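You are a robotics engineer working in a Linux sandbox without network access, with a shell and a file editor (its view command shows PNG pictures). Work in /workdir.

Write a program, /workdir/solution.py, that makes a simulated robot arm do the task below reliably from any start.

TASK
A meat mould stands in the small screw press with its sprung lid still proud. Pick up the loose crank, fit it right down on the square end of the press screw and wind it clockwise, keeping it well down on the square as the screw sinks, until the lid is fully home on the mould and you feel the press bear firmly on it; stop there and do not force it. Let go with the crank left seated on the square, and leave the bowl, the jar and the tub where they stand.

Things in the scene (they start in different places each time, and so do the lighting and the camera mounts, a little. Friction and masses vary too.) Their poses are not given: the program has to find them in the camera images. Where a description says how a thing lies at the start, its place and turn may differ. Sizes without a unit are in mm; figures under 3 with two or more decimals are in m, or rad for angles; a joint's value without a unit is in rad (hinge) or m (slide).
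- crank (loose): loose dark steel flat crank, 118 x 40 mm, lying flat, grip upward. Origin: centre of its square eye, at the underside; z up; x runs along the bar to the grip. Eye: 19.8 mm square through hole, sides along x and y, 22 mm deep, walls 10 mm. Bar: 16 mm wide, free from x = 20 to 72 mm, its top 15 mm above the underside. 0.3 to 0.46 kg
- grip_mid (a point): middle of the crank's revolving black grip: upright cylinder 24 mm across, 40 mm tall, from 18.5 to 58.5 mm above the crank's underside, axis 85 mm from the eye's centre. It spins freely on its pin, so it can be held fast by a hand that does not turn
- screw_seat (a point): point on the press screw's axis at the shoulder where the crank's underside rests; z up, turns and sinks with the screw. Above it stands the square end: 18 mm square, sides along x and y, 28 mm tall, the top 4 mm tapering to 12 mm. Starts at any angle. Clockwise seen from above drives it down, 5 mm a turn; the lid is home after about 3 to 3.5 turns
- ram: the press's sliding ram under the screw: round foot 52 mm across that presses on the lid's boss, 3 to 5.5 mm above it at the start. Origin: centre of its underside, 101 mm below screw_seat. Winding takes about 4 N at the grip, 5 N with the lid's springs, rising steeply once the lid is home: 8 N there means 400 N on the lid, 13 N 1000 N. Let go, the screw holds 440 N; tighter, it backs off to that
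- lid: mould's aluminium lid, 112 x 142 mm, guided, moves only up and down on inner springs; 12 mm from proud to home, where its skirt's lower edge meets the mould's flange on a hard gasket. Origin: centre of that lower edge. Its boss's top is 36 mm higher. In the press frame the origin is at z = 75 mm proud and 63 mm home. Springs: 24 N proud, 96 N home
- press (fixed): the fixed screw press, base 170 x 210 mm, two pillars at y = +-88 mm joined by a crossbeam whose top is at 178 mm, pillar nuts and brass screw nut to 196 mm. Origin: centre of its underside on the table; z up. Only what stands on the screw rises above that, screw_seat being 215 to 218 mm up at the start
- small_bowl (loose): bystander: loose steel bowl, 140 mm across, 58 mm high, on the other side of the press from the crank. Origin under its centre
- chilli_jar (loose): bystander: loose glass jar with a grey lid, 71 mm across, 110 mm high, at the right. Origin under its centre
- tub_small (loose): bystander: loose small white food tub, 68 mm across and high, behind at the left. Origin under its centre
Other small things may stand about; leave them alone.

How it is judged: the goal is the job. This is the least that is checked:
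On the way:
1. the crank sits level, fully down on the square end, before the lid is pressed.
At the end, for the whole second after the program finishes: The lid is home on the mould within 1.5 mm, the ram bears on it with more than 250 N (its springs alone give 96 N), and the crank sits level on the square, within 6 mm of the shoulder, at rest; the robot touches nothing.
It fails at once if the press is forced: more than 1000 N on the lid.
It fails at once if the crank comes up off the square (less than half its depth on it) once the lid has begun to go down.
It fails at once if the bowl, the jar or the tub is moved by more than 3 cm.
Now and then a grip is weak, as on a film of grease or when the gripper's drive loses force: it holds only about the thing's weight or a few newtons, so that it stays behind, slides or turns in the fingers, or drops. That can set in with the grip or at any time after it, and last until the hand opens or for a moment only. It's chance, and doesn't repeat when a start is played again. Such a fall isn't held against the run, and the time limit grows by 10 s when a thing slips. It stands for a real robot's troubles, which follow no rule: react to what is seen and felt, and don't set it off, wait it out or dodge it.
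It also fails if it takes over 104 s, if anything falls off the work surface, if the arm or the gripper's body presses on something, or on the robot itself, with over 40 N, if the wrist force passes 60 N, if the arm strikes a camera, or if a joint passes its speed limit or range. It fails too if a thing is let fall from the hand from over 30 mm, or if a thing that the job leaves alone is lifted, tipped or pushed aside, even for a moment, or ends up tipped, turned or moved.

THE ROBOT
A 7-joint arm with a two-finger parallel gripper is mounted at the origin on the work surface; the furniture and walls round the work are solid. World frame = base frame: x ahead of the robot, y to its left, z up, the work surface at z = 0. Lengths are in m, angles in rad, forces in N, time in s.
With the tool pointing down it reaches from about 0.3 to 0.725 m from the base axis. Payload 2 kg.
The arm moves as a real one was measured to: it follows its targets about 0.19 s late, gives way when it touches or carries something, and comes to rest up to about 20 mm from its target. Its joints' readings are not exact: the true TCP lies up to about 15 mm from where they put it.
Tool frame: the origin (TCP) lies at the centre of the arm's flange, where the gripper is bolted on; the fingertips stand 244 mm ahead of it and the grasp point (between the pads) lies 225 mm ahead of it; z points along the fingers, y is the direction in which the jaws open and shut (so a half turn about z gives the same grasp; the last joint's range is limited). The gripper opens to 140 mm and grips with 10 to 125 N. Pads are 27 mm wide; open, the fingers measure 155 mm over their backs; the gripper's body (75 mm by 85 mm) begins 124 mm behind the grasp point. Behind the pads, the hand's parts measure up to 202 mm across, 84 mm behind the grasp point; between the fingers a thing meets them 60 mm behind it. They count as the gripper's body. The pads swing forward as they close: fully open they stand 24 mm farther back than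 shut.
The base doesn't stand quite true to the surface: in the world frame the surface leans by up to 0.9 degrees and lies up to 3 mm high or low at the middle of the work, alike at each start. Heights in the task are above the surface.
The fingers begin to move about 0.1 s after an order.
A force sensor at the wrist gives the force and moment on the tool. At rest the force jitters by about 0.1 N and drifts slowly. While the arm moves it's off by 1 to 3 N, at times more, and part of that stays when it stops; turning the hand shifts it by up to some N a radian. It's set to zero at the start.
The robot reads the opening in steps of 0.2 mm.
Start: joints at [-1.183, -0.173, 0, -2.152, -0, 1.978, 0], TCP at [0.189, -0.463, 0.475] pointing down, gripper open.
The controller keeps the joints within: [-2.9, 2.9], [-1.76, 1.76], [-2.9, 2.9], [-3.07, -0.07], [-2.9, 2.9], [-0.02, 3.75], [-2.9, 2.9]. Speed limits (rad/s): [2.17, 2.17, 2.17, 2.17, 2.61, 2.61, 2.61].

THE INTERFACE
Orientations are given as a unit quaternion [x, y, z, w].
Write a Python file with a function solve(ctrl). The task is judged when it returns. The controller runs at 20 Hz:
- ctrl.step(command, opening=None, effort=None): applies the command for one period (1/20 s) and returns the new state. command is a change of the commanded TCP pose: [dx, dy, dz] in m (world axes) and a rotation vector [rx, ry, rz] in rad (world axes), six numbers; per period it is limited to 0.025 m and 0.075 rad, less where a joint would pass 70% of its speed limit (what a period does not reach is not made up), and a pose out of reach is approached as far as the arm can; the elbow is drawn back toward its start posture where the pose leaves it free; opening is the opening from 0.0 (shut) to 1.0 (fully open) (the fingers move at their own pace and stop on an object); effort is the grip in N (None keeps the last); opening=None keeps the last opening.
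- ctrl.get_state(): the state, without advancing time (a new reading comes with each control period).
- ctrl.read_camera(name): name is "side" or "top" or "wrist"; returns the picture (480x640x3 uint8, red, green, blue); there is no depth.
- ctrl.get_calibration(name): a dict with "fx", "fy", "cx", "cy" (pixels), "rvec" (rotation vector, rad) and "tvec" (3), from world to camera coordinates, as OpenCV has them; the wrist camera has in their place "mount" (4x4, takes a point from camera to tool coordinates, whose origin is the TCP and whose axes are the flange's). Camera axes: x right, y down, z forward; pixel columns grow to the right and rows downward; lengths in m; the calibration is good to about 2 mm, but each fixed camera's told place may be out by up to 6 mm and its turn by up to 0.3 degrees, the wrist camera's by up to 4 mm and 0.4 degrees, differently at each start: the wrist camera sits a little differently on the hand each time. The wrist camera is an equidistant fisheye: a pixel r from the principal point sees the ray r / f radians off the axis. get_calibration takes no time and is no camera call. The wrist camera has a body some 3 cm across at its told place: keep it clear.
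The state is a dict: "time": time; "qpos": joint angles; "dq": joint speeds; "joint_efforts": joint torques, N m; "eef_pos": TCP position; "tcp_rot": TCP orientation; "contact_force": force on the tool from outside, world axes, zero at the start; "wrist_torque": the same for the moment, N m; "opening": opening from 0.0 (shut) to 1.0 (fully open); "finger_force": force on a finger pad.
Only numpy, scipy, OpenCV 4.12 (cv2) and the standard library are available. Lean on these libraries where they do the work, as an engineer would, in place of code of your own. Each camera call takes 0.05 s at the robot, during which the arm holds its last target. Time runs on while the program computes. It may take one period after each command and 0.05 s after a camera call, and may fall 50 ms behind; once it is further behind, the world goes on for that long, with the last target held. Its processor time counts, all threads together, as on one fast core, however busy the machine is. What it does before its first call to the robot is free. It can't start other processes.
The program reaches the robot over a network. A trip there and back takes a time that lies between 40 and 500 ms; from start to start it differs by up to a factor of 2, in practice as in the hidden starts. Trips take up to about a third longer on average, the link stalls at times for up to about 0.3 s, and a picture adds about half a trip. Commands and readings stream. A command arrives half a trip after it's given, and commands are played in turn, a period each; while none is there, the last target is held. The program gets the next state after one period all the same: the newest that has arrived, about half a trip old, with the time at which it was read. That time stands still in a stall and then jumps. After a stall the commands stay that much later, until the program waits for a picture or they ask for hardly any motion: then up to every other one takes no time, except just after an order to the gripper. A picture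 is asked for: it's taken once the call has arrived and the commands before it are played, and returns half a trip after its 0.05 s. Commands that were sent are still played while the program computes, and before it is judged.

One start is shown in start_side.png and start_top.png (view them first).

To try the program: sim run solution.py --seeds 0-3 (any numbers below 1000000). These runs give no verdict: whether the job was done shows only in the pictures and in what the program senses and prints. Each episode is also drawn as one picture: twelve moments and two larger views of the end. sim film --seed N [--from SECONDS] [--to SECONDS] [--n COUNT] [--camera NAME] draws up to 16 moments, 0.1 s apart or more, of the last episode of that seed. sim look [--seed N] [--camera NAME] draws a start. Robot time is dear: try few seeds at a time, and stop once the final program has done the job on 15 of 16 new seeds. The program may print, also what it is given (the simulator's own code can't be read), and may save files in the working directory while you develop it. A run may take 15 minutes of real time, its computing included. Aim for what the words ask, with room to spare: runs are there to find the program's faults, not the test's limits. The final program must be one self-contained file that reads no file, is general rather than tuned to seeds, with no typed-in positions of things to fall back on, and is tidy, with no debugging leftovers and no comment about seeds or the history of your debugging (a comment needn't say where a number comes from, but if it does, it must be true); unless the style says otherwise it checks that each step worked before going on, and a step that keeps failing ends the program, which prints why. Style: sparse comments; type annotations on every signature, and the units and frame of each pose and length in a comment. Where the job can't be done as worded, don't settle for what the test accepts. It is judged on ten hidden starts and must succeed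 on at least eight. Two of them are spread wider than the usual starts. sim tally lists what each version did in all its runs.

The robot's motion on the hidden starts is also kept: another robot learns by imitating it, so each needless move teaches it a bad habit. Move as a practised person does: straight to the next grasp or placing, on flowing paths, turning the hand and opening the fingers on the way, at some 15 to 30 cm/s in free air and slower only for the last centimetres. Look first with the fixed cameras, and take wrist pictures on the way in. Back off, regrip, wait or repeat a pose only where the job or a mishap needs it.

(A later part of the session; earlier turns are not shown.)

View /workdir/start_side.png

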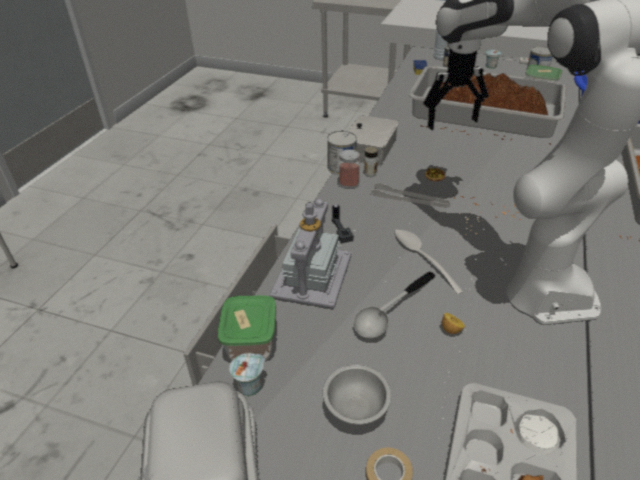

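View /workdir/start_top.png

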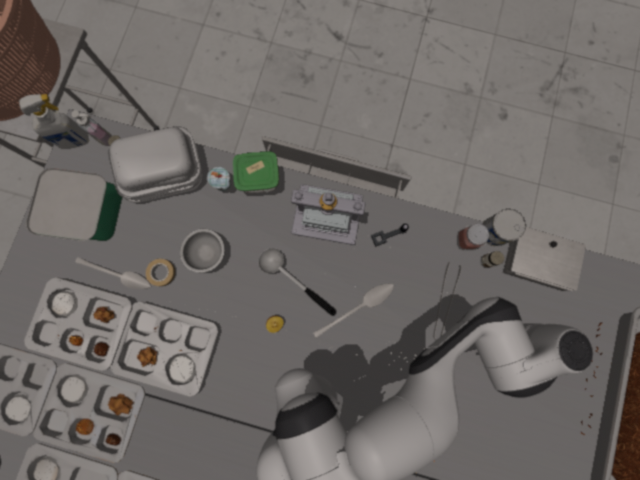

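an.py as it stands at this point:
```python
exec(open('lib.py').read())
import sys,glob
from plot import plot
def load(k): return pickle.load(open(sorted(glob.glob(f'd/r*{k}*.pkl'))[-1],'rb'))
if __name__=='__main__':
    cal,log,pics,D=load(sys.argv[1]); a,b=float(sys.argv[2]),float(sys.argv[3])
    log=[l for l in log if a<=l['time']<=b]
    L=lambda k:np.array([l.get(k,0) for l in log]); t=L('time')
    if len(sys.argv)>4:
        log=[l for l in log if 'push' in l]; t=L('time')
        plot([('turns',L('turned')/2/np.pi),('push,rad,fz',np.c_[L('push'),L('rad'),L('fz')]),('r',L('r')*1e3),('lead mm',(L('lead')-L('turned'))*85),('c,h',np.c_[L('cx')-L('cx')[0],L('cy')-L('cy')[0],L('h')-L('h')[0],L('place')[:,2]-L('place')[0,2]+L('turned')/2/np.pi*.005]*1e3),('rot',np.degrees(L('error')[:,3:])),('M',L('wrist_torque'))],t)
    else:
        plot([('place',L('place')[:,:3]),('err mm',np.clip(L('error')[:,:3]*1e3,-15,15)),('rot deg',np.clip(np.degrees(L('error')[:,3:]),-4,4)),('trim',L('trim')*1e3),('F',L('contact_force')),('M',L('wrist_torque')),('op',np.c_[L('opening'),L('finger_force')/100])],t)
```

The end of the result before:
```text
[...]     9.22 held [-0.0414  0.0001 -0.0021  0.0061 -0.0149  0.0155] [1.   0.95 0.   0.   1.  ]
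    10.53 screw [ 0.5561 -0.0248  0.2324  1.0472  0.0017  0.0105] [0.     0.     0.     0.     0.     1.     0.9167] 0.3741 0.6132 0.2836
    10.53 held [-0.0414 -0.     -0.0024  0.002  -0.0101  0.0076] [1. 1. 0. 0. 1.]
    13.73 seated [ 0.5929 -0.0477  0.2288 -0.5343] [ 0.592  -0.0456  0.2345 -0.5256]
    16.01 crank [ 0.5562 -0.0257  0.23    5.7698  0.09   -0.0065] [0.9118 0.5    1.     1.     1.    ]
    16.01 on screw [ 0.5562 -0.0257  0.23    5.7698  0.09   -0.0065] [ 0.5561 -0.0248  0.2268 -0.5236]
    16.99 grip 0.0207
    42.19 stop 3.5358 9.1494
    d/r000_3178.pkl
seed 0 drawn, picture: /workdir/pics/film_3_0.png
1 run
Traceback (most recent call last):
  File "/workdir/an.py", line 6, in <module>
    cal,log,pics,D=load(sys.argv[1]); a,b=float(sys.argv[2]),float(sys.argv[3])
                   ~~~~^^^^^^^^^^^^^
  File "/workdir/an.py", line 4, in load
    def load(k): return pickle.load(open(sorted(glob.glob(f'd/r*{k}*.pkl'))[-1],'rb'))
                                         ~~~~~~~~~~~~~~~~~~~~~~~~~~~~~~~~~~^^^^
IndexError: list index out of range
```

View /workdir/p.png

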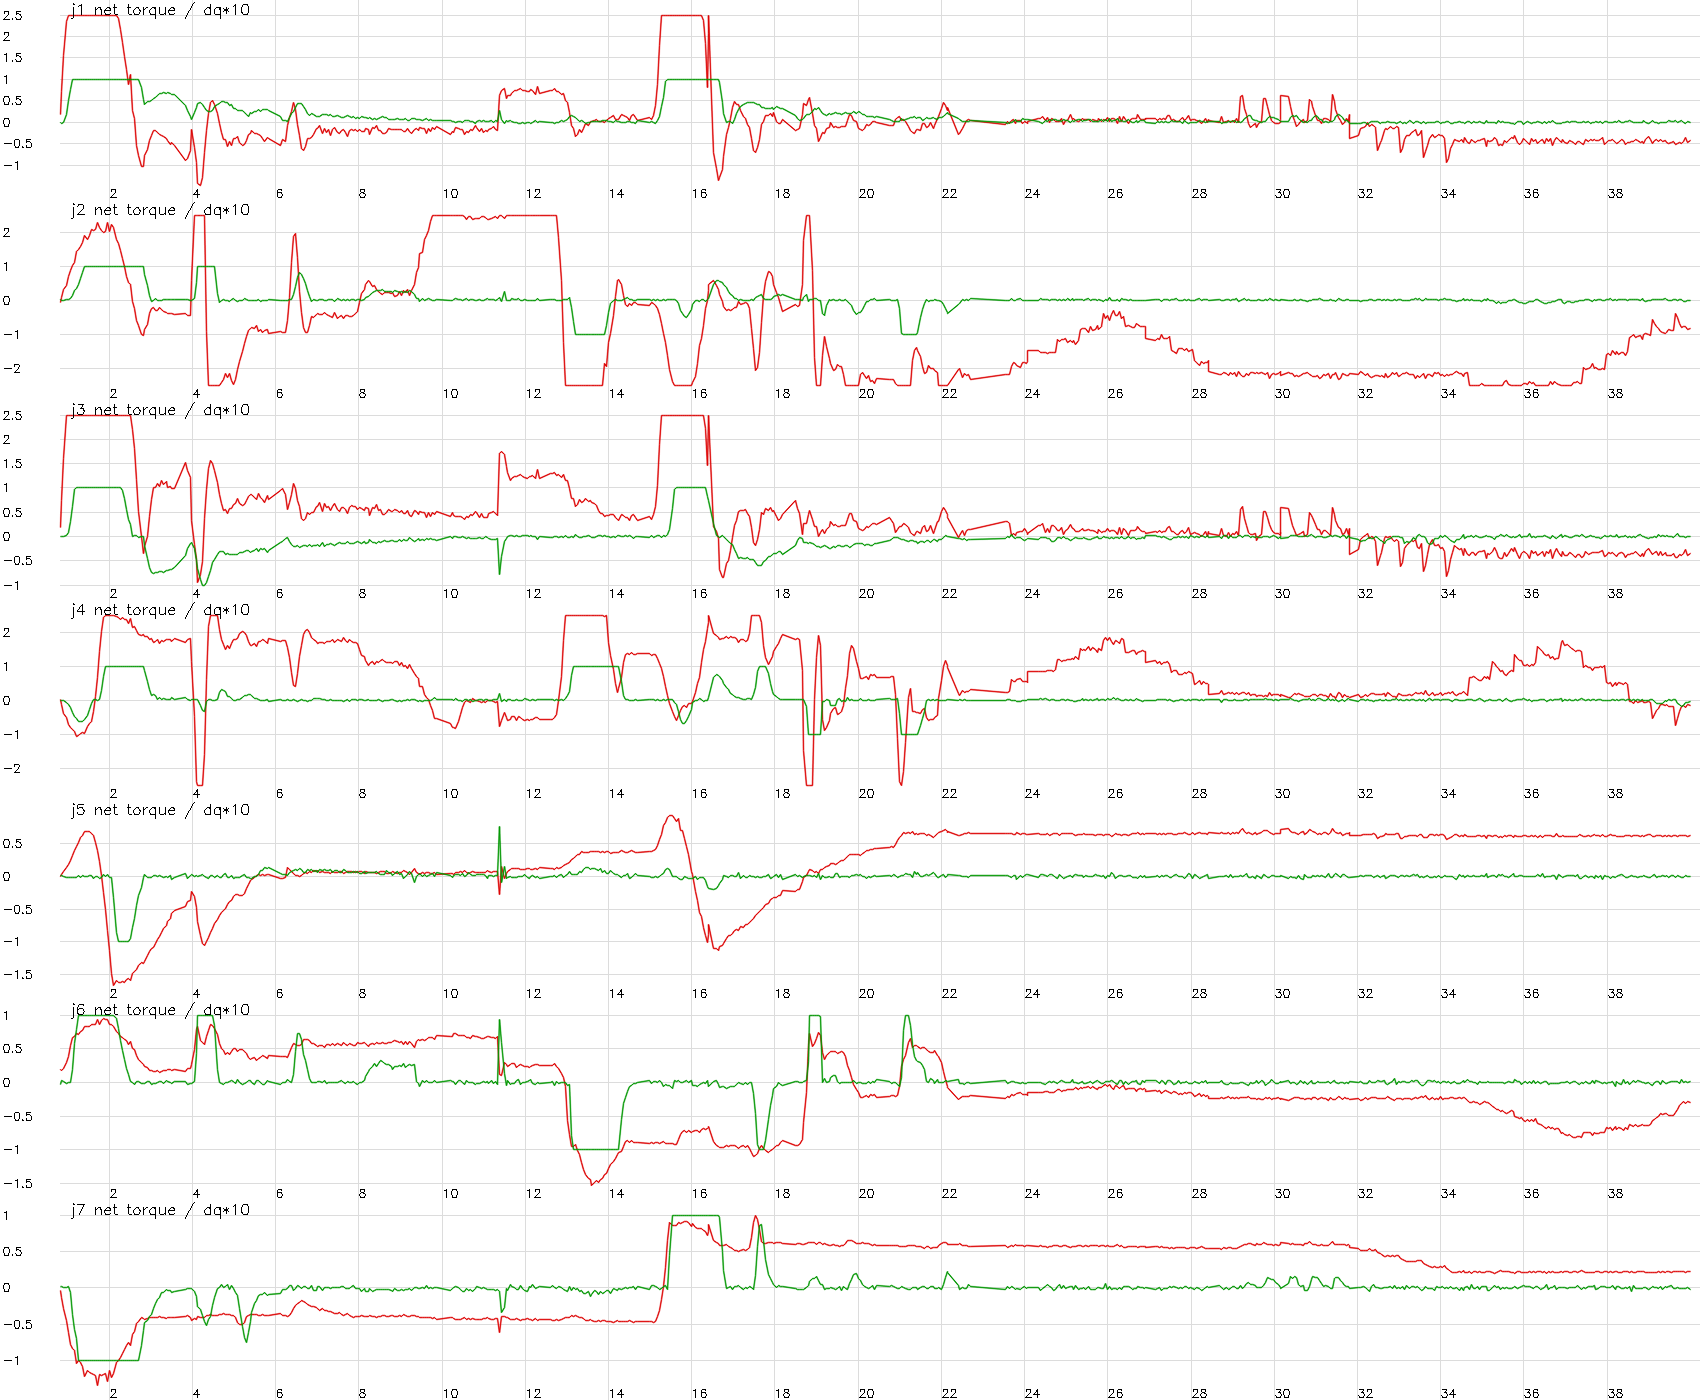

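```bash
cd /workdir; python3 an.py 000_ 0 18; cp p.png p2.png; python3 an.py 000_ 0 50 w
```

View /workdir/p2.png

View /workdir/p.png

View /workdir/pics/film_3_0.png

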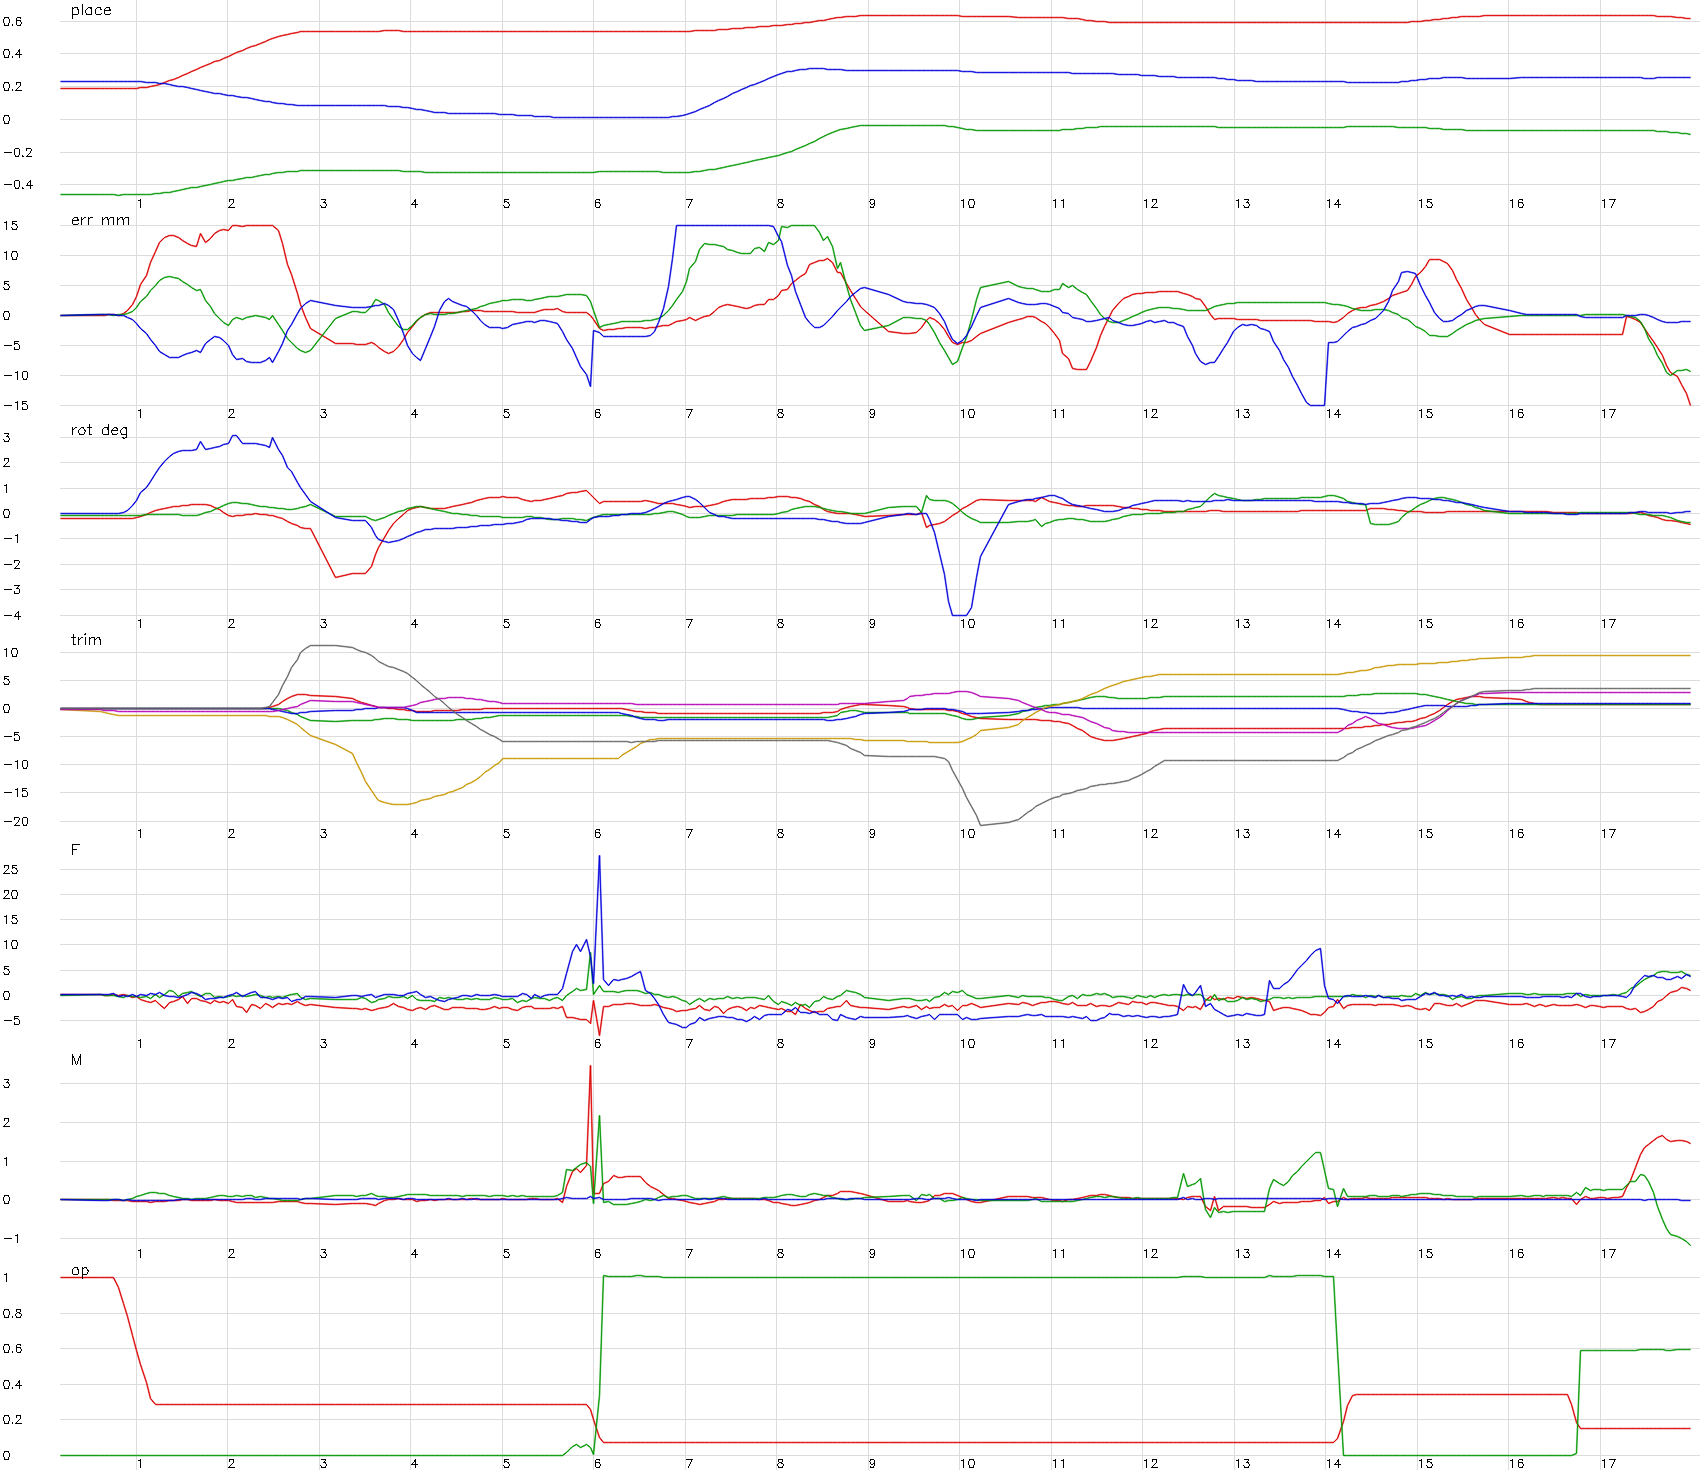

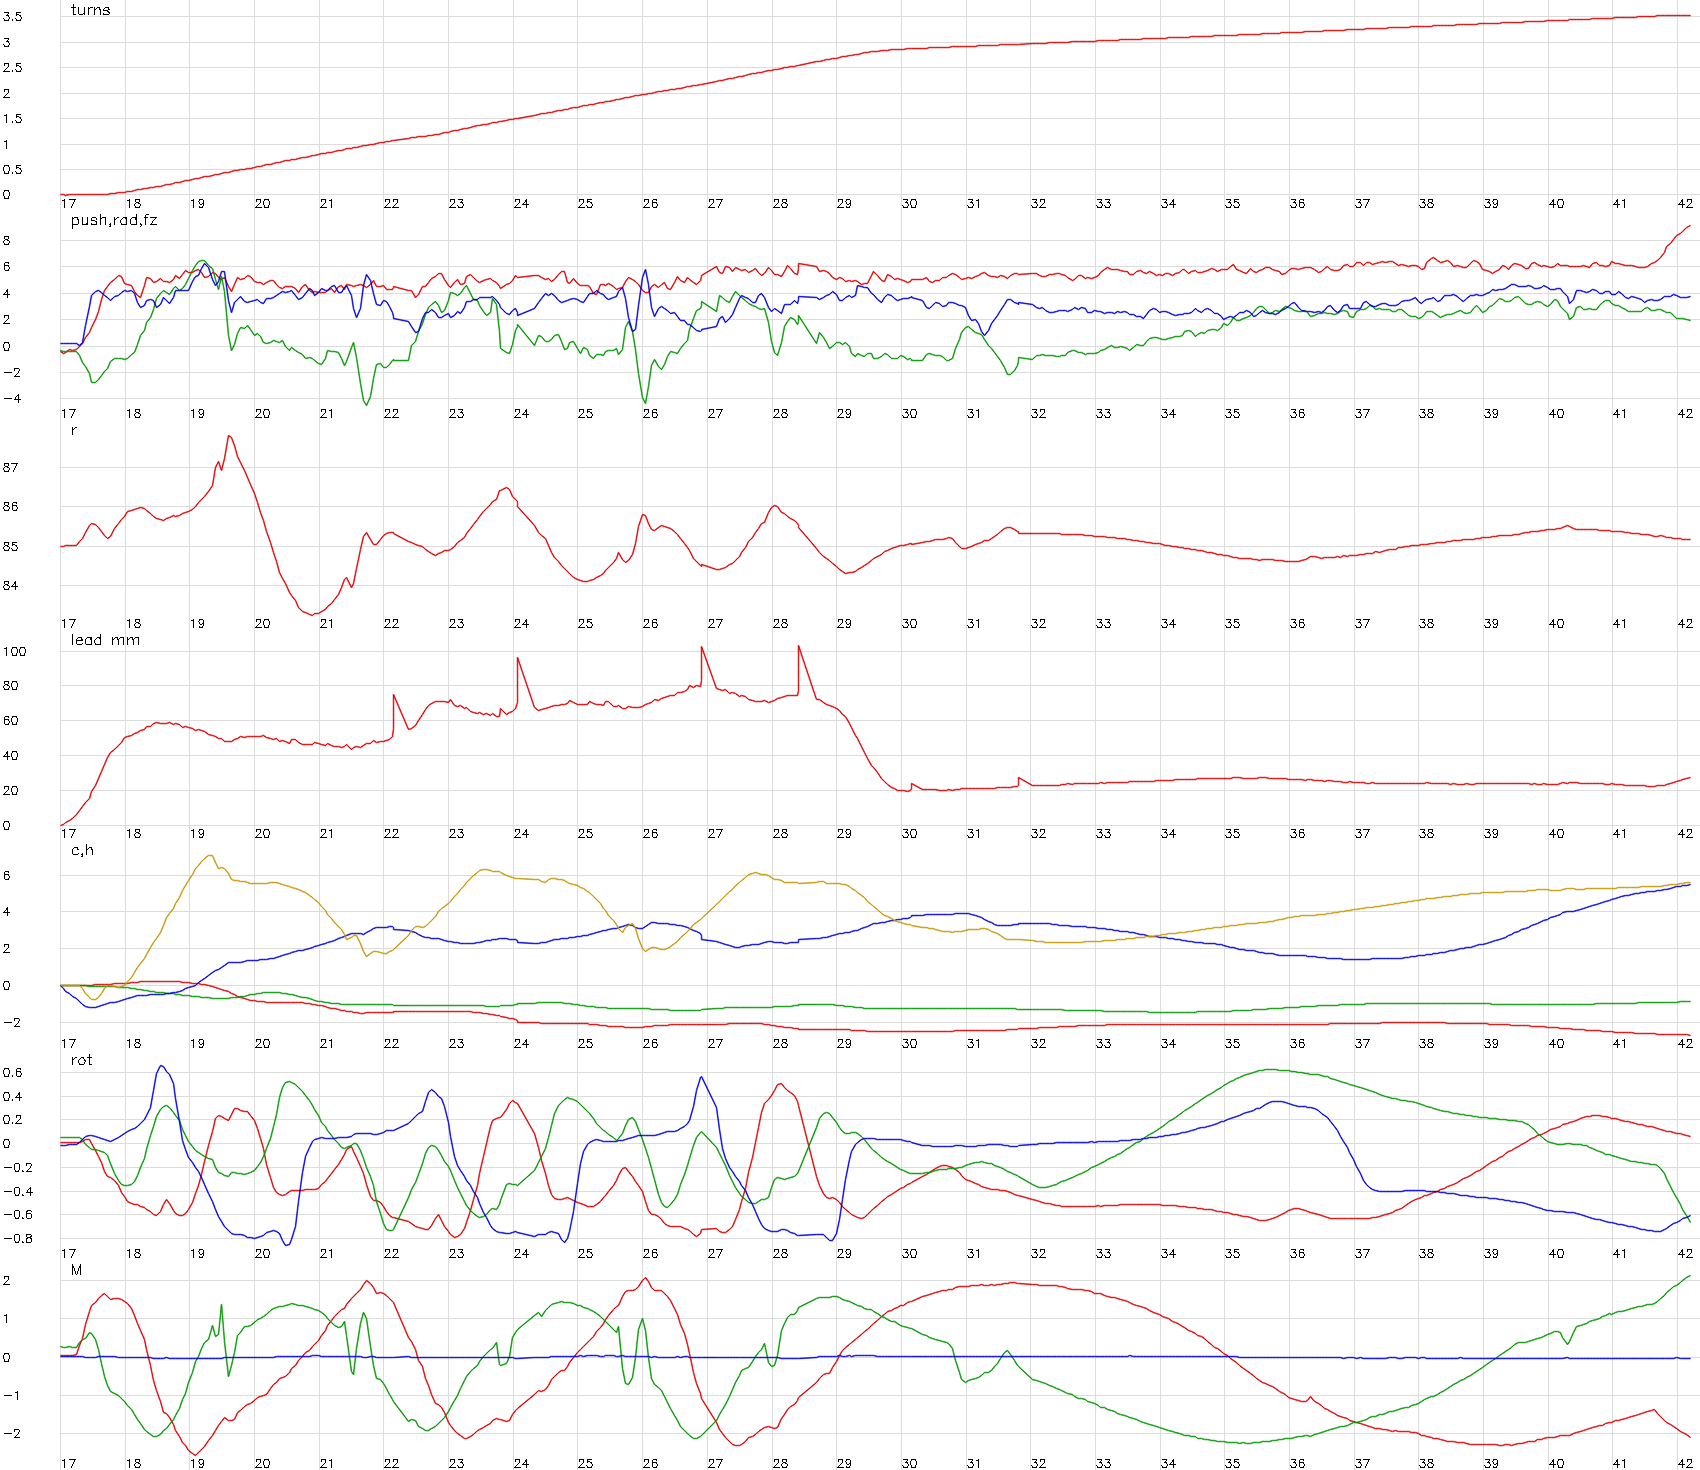

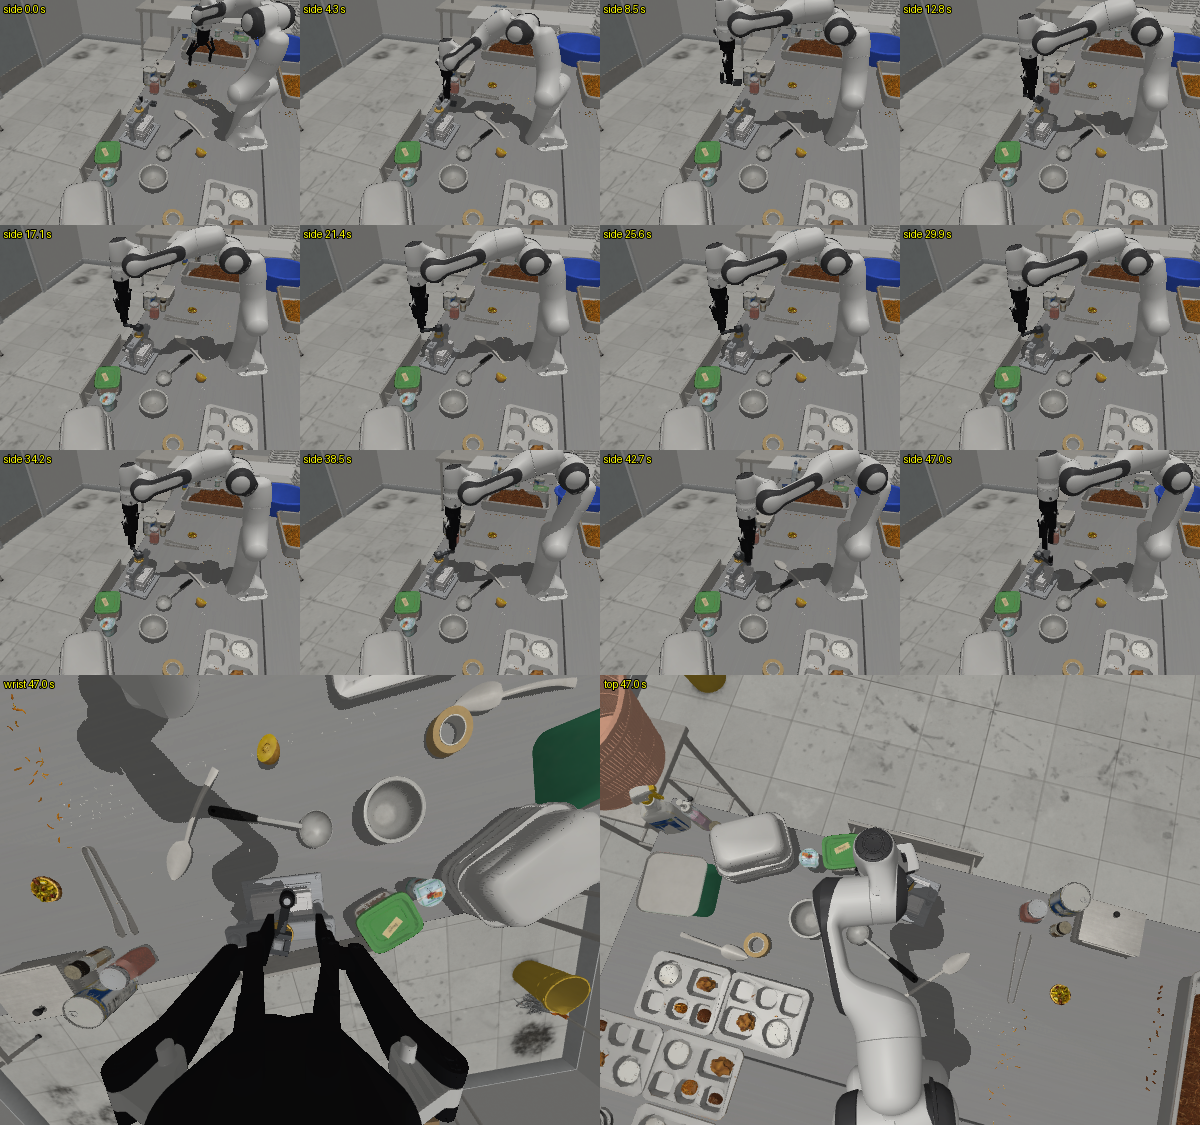

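```bash
cd /workdir; cat > a4.py <<'E'
from an import *
cal,log,pics,D=load('000_')
w=[l for l in log if 'push' in l]; c=np.array([w[-1]['cx'],w[-1]['cy']])
i0=[i for i,l in enumerate(log) if 'push' in l][0]; rest=np.mean([l['contact_force'] for l in log[i0-20:i0-12]],0)
for l in log:
    if 41.3<l['time']<44.4:
        s=l['place'][:2]-c; a=np.arctan2(s[1],s[0]); on=-rot_z(a)[:,1]; g=l['sent'][:2]+Rotation.from_quat(l['sentq']).apply([0,0,.244])[:2]-l['place'][:2]
        print(round(l['time'],2), round(-a*85,1), round(-(l['contact_force']-rest)@on,2), round(g@on[:2]*1e3,1), l['contact_force'][2].round(1),l['opening'])
o=[]
for n,im,s,R,p in pics[1:]:
    o.append(cv2.resize(np.clip(im[90:440,170:470,::-1]*1.5,0,255).astype('u1'),None,fx=2,fy=2))
mont(o,3)
E
python3 a4.py
```

View /workdir/m.png

```text
41.34 -225.3 5.87 35.0 3.2 0.1482
41.39 -223.7 5.95 35.1 3.3 0.1482
41.44 -222.1 5.94 35.2 3.1 0.1482
41.49 -220.6 5.95 35.3 2.8 0.1482
41.54 -219.0 6.09 35.4 3.4 0.1482
41.59 -217.4 6.36 35.4 3.0 0.1482
41.64 -215.8 6.33 35.5 3.2 0.1482
41.68 -214.5 6.57 35.8 3.0 0.1482
41.73 -213.1 6.78 36.0 3.3 0.1482
41.79 -211.8 7.37 36.3 3.4 0.1482
41.83 -211.0 7.77 36.9 3.4 0.1482
41.89 -210.0 7.84 37.3 3.5 0.1482
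41.94 -209.1 8.29 37.9 3.5 0.1482
41.98 -208.3 8.42 38.5 3.4 0.1482
42.04 -207.2 8.68 38.8 3.3 0.1482
42.08 -206.4 8.69 39.4 3.4 0.1482
42.13 -205.4 9.23 39.8 3.4 0.1482
42.19 -204.3 9.14 40.1 3.4 0.1482
42.24 -203.3 9.38 39.3 3.7 0.1482
42.28 -202.5 10.02 38.7 3.7 0.1482
42.34 -201.4 10.49 37.8 3.9 0.1482
42.39 -200.5 10.49 37.0 4.0 0.1482
42.44 -199.5 10.89 36.3 4.3 0.1482
42.49 -198.7 11.2 35.6 4.1 0.1482
42.53 -197.9 11.43 35.0 4.3 0.1482
42.59 -196.9 11.47 34.1 4.2 0.1482
42.63 -196.2 11.66 33.5 4.3 0.1482
42.69 -195.3 11.34 32.8 4.5 0.1482
42.73 -194.8 11.63 32.4 4.3 0.1482
42.79 -194.4 11.68 32.1 4.4 0.1482
42.84 -194.3 11.69 32.0 4.7 0.1482
42.89 -194.2 11.7 32.0 4.5 0.1482
42.94 -194.2 11.85 31.9 4.3 0.1482
42.98 -194.2 11.75 31.9 4.4 0.1482
43.04 -194.2 11.74 31.9 4.1 0.1482
43.09 -194.1 11.81 31.9 4.3 0.1482
43.14 -194.1 11.58 31.9 4.3 0.1482
43.19 -194.1 11.65 31.8 4.2 0.1482
43.24 -194.1 11.8 8.4 4.1 0.1482
43.29 -194.0 11.76 3.0 4.2 0.1482
43.33 -194.0 11.58 3.0 4.3 0.1482
43.38 -194.0 11.59 3.0 4.0 0.1482
43.43 -193.9 11.45 3.0 4.1 0.1482
43.48 -193.9 11.61 2.9 4.2 0.1482
43.53 -193.9 11.67 2.9 4.2 0.1482
43.59 -193.9 11.62 2.9 3.9 0.1482
43.64 -194.1 9.46 3.1 4.2 0.1482
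43.69 -194.9 5.9 3.8 3.2 0.1482
43.73 -195.5 4.86 4.3 2.4 0.1482
43.79 -196.3 3.99 5.0 0.8 0.1482
43.83 -196.7 3.43 5.4 0.8 0.1482
43.88 -197.0 3.37 5.6 0.4 0.1482
43.88 -197.0 3.37 5.6 0.4 0.1482
43.88 -197.0 3.37 5.6 0.4 0.1482
44.03 -197.1 3.3 5.7 0.3 0.1482
44.09 -197.1 3.01 5.7 0.2 0.1482
```

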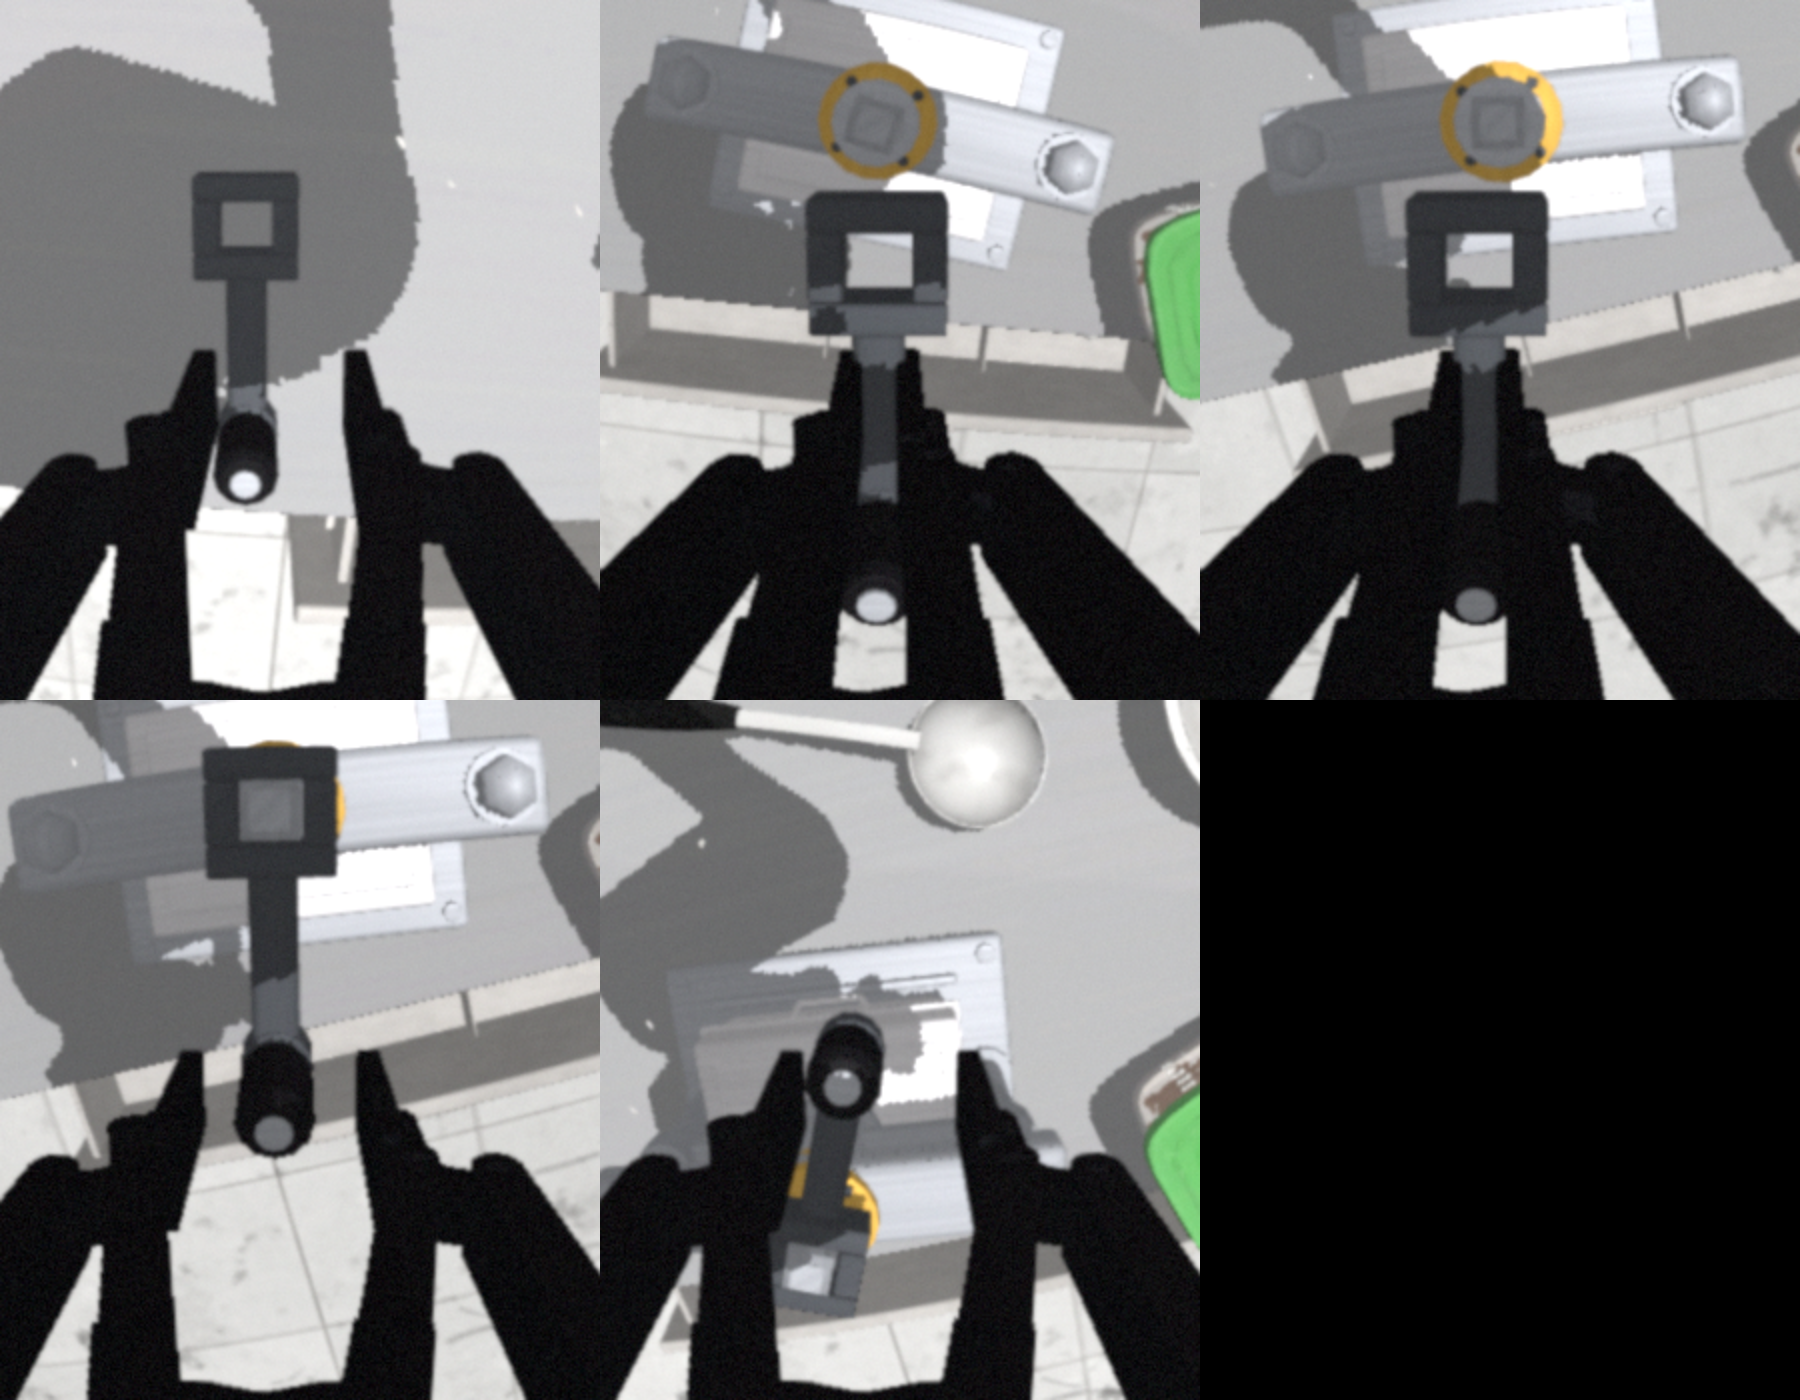

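```bash
cd /workdir; cat >> an.py <<'E'
def views(cal,pics): return [View(im,cal[n],R,p) for n,im,s,R,p in pics]
E
cat > t5.py <<'E'
exec(open('an.py').read().replace("__name__=='__main__'","0"))
cal,log,pics,D=load('000_'); V=views(cal,pics)
for NUT_RADIUS,COLLAR_RADIUS in (.0245,.017),(.025,.017),(.025,.0173),(.025,.0175),(.0247,.0173):
  for v in V[2:4]:
    pose,sh=fit_edges(v,v.brass,screw_edges,np.array([.556,-.025,.23,0,0,0]),np.array([.01,.01,.025,1e-4,.05,.05]),(5,3,2))
    print(NUT_RADIUS,COLLAR_RADIUS,pose,sh[5:])
E
python3 t5.py
```

```text
0.0245 0.017 [ 0.5565 -0.0264  0.2333  0.      0.0169  0.0108] [1.     0.9167]
0.0245 0.017 [ 0.5561 -0.0249  0.2326 -0.      0.0053  0.0128] [0.9792 0.9167]
0.025 0.017 [ 0.5565 -0.0262  0.2275  0.      0.0158 -0.0035] [1.     0.7292]
0.025 0.017 [ 0.5566 -0.0249  0.2265  0.      0.0278  0.0105] [0.9792 0.6458]
0.025 0.0173 [ 0.5565 -0.0266  0.2273 -0.      0.0176  0.0116] [1.     0.9167]
0.025 0.0173 [ 0.5561 -0.025   0.2268  0.      0.0074  0.0139] [0.9792 0.8958]
0.025 0.0175 [ 0.5566 -0.0267  0.2261 -0.      0.0177  0.0114] [1.     0.9167]
0.025 0.0175 [ 0.556  -0.0251  0.2256  0.      0.004   0.0159] [1.     0.9375]
0.0247 0.0173 [ 0.5565 -0.0266  0.2299  0.      0.0168  0.012 ] [1.     0.9167]
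0.0247 0.0173 [ 0.5561 -0.025   0.2292  0.      0.0042  0.0164] [1.     0.9375]
```

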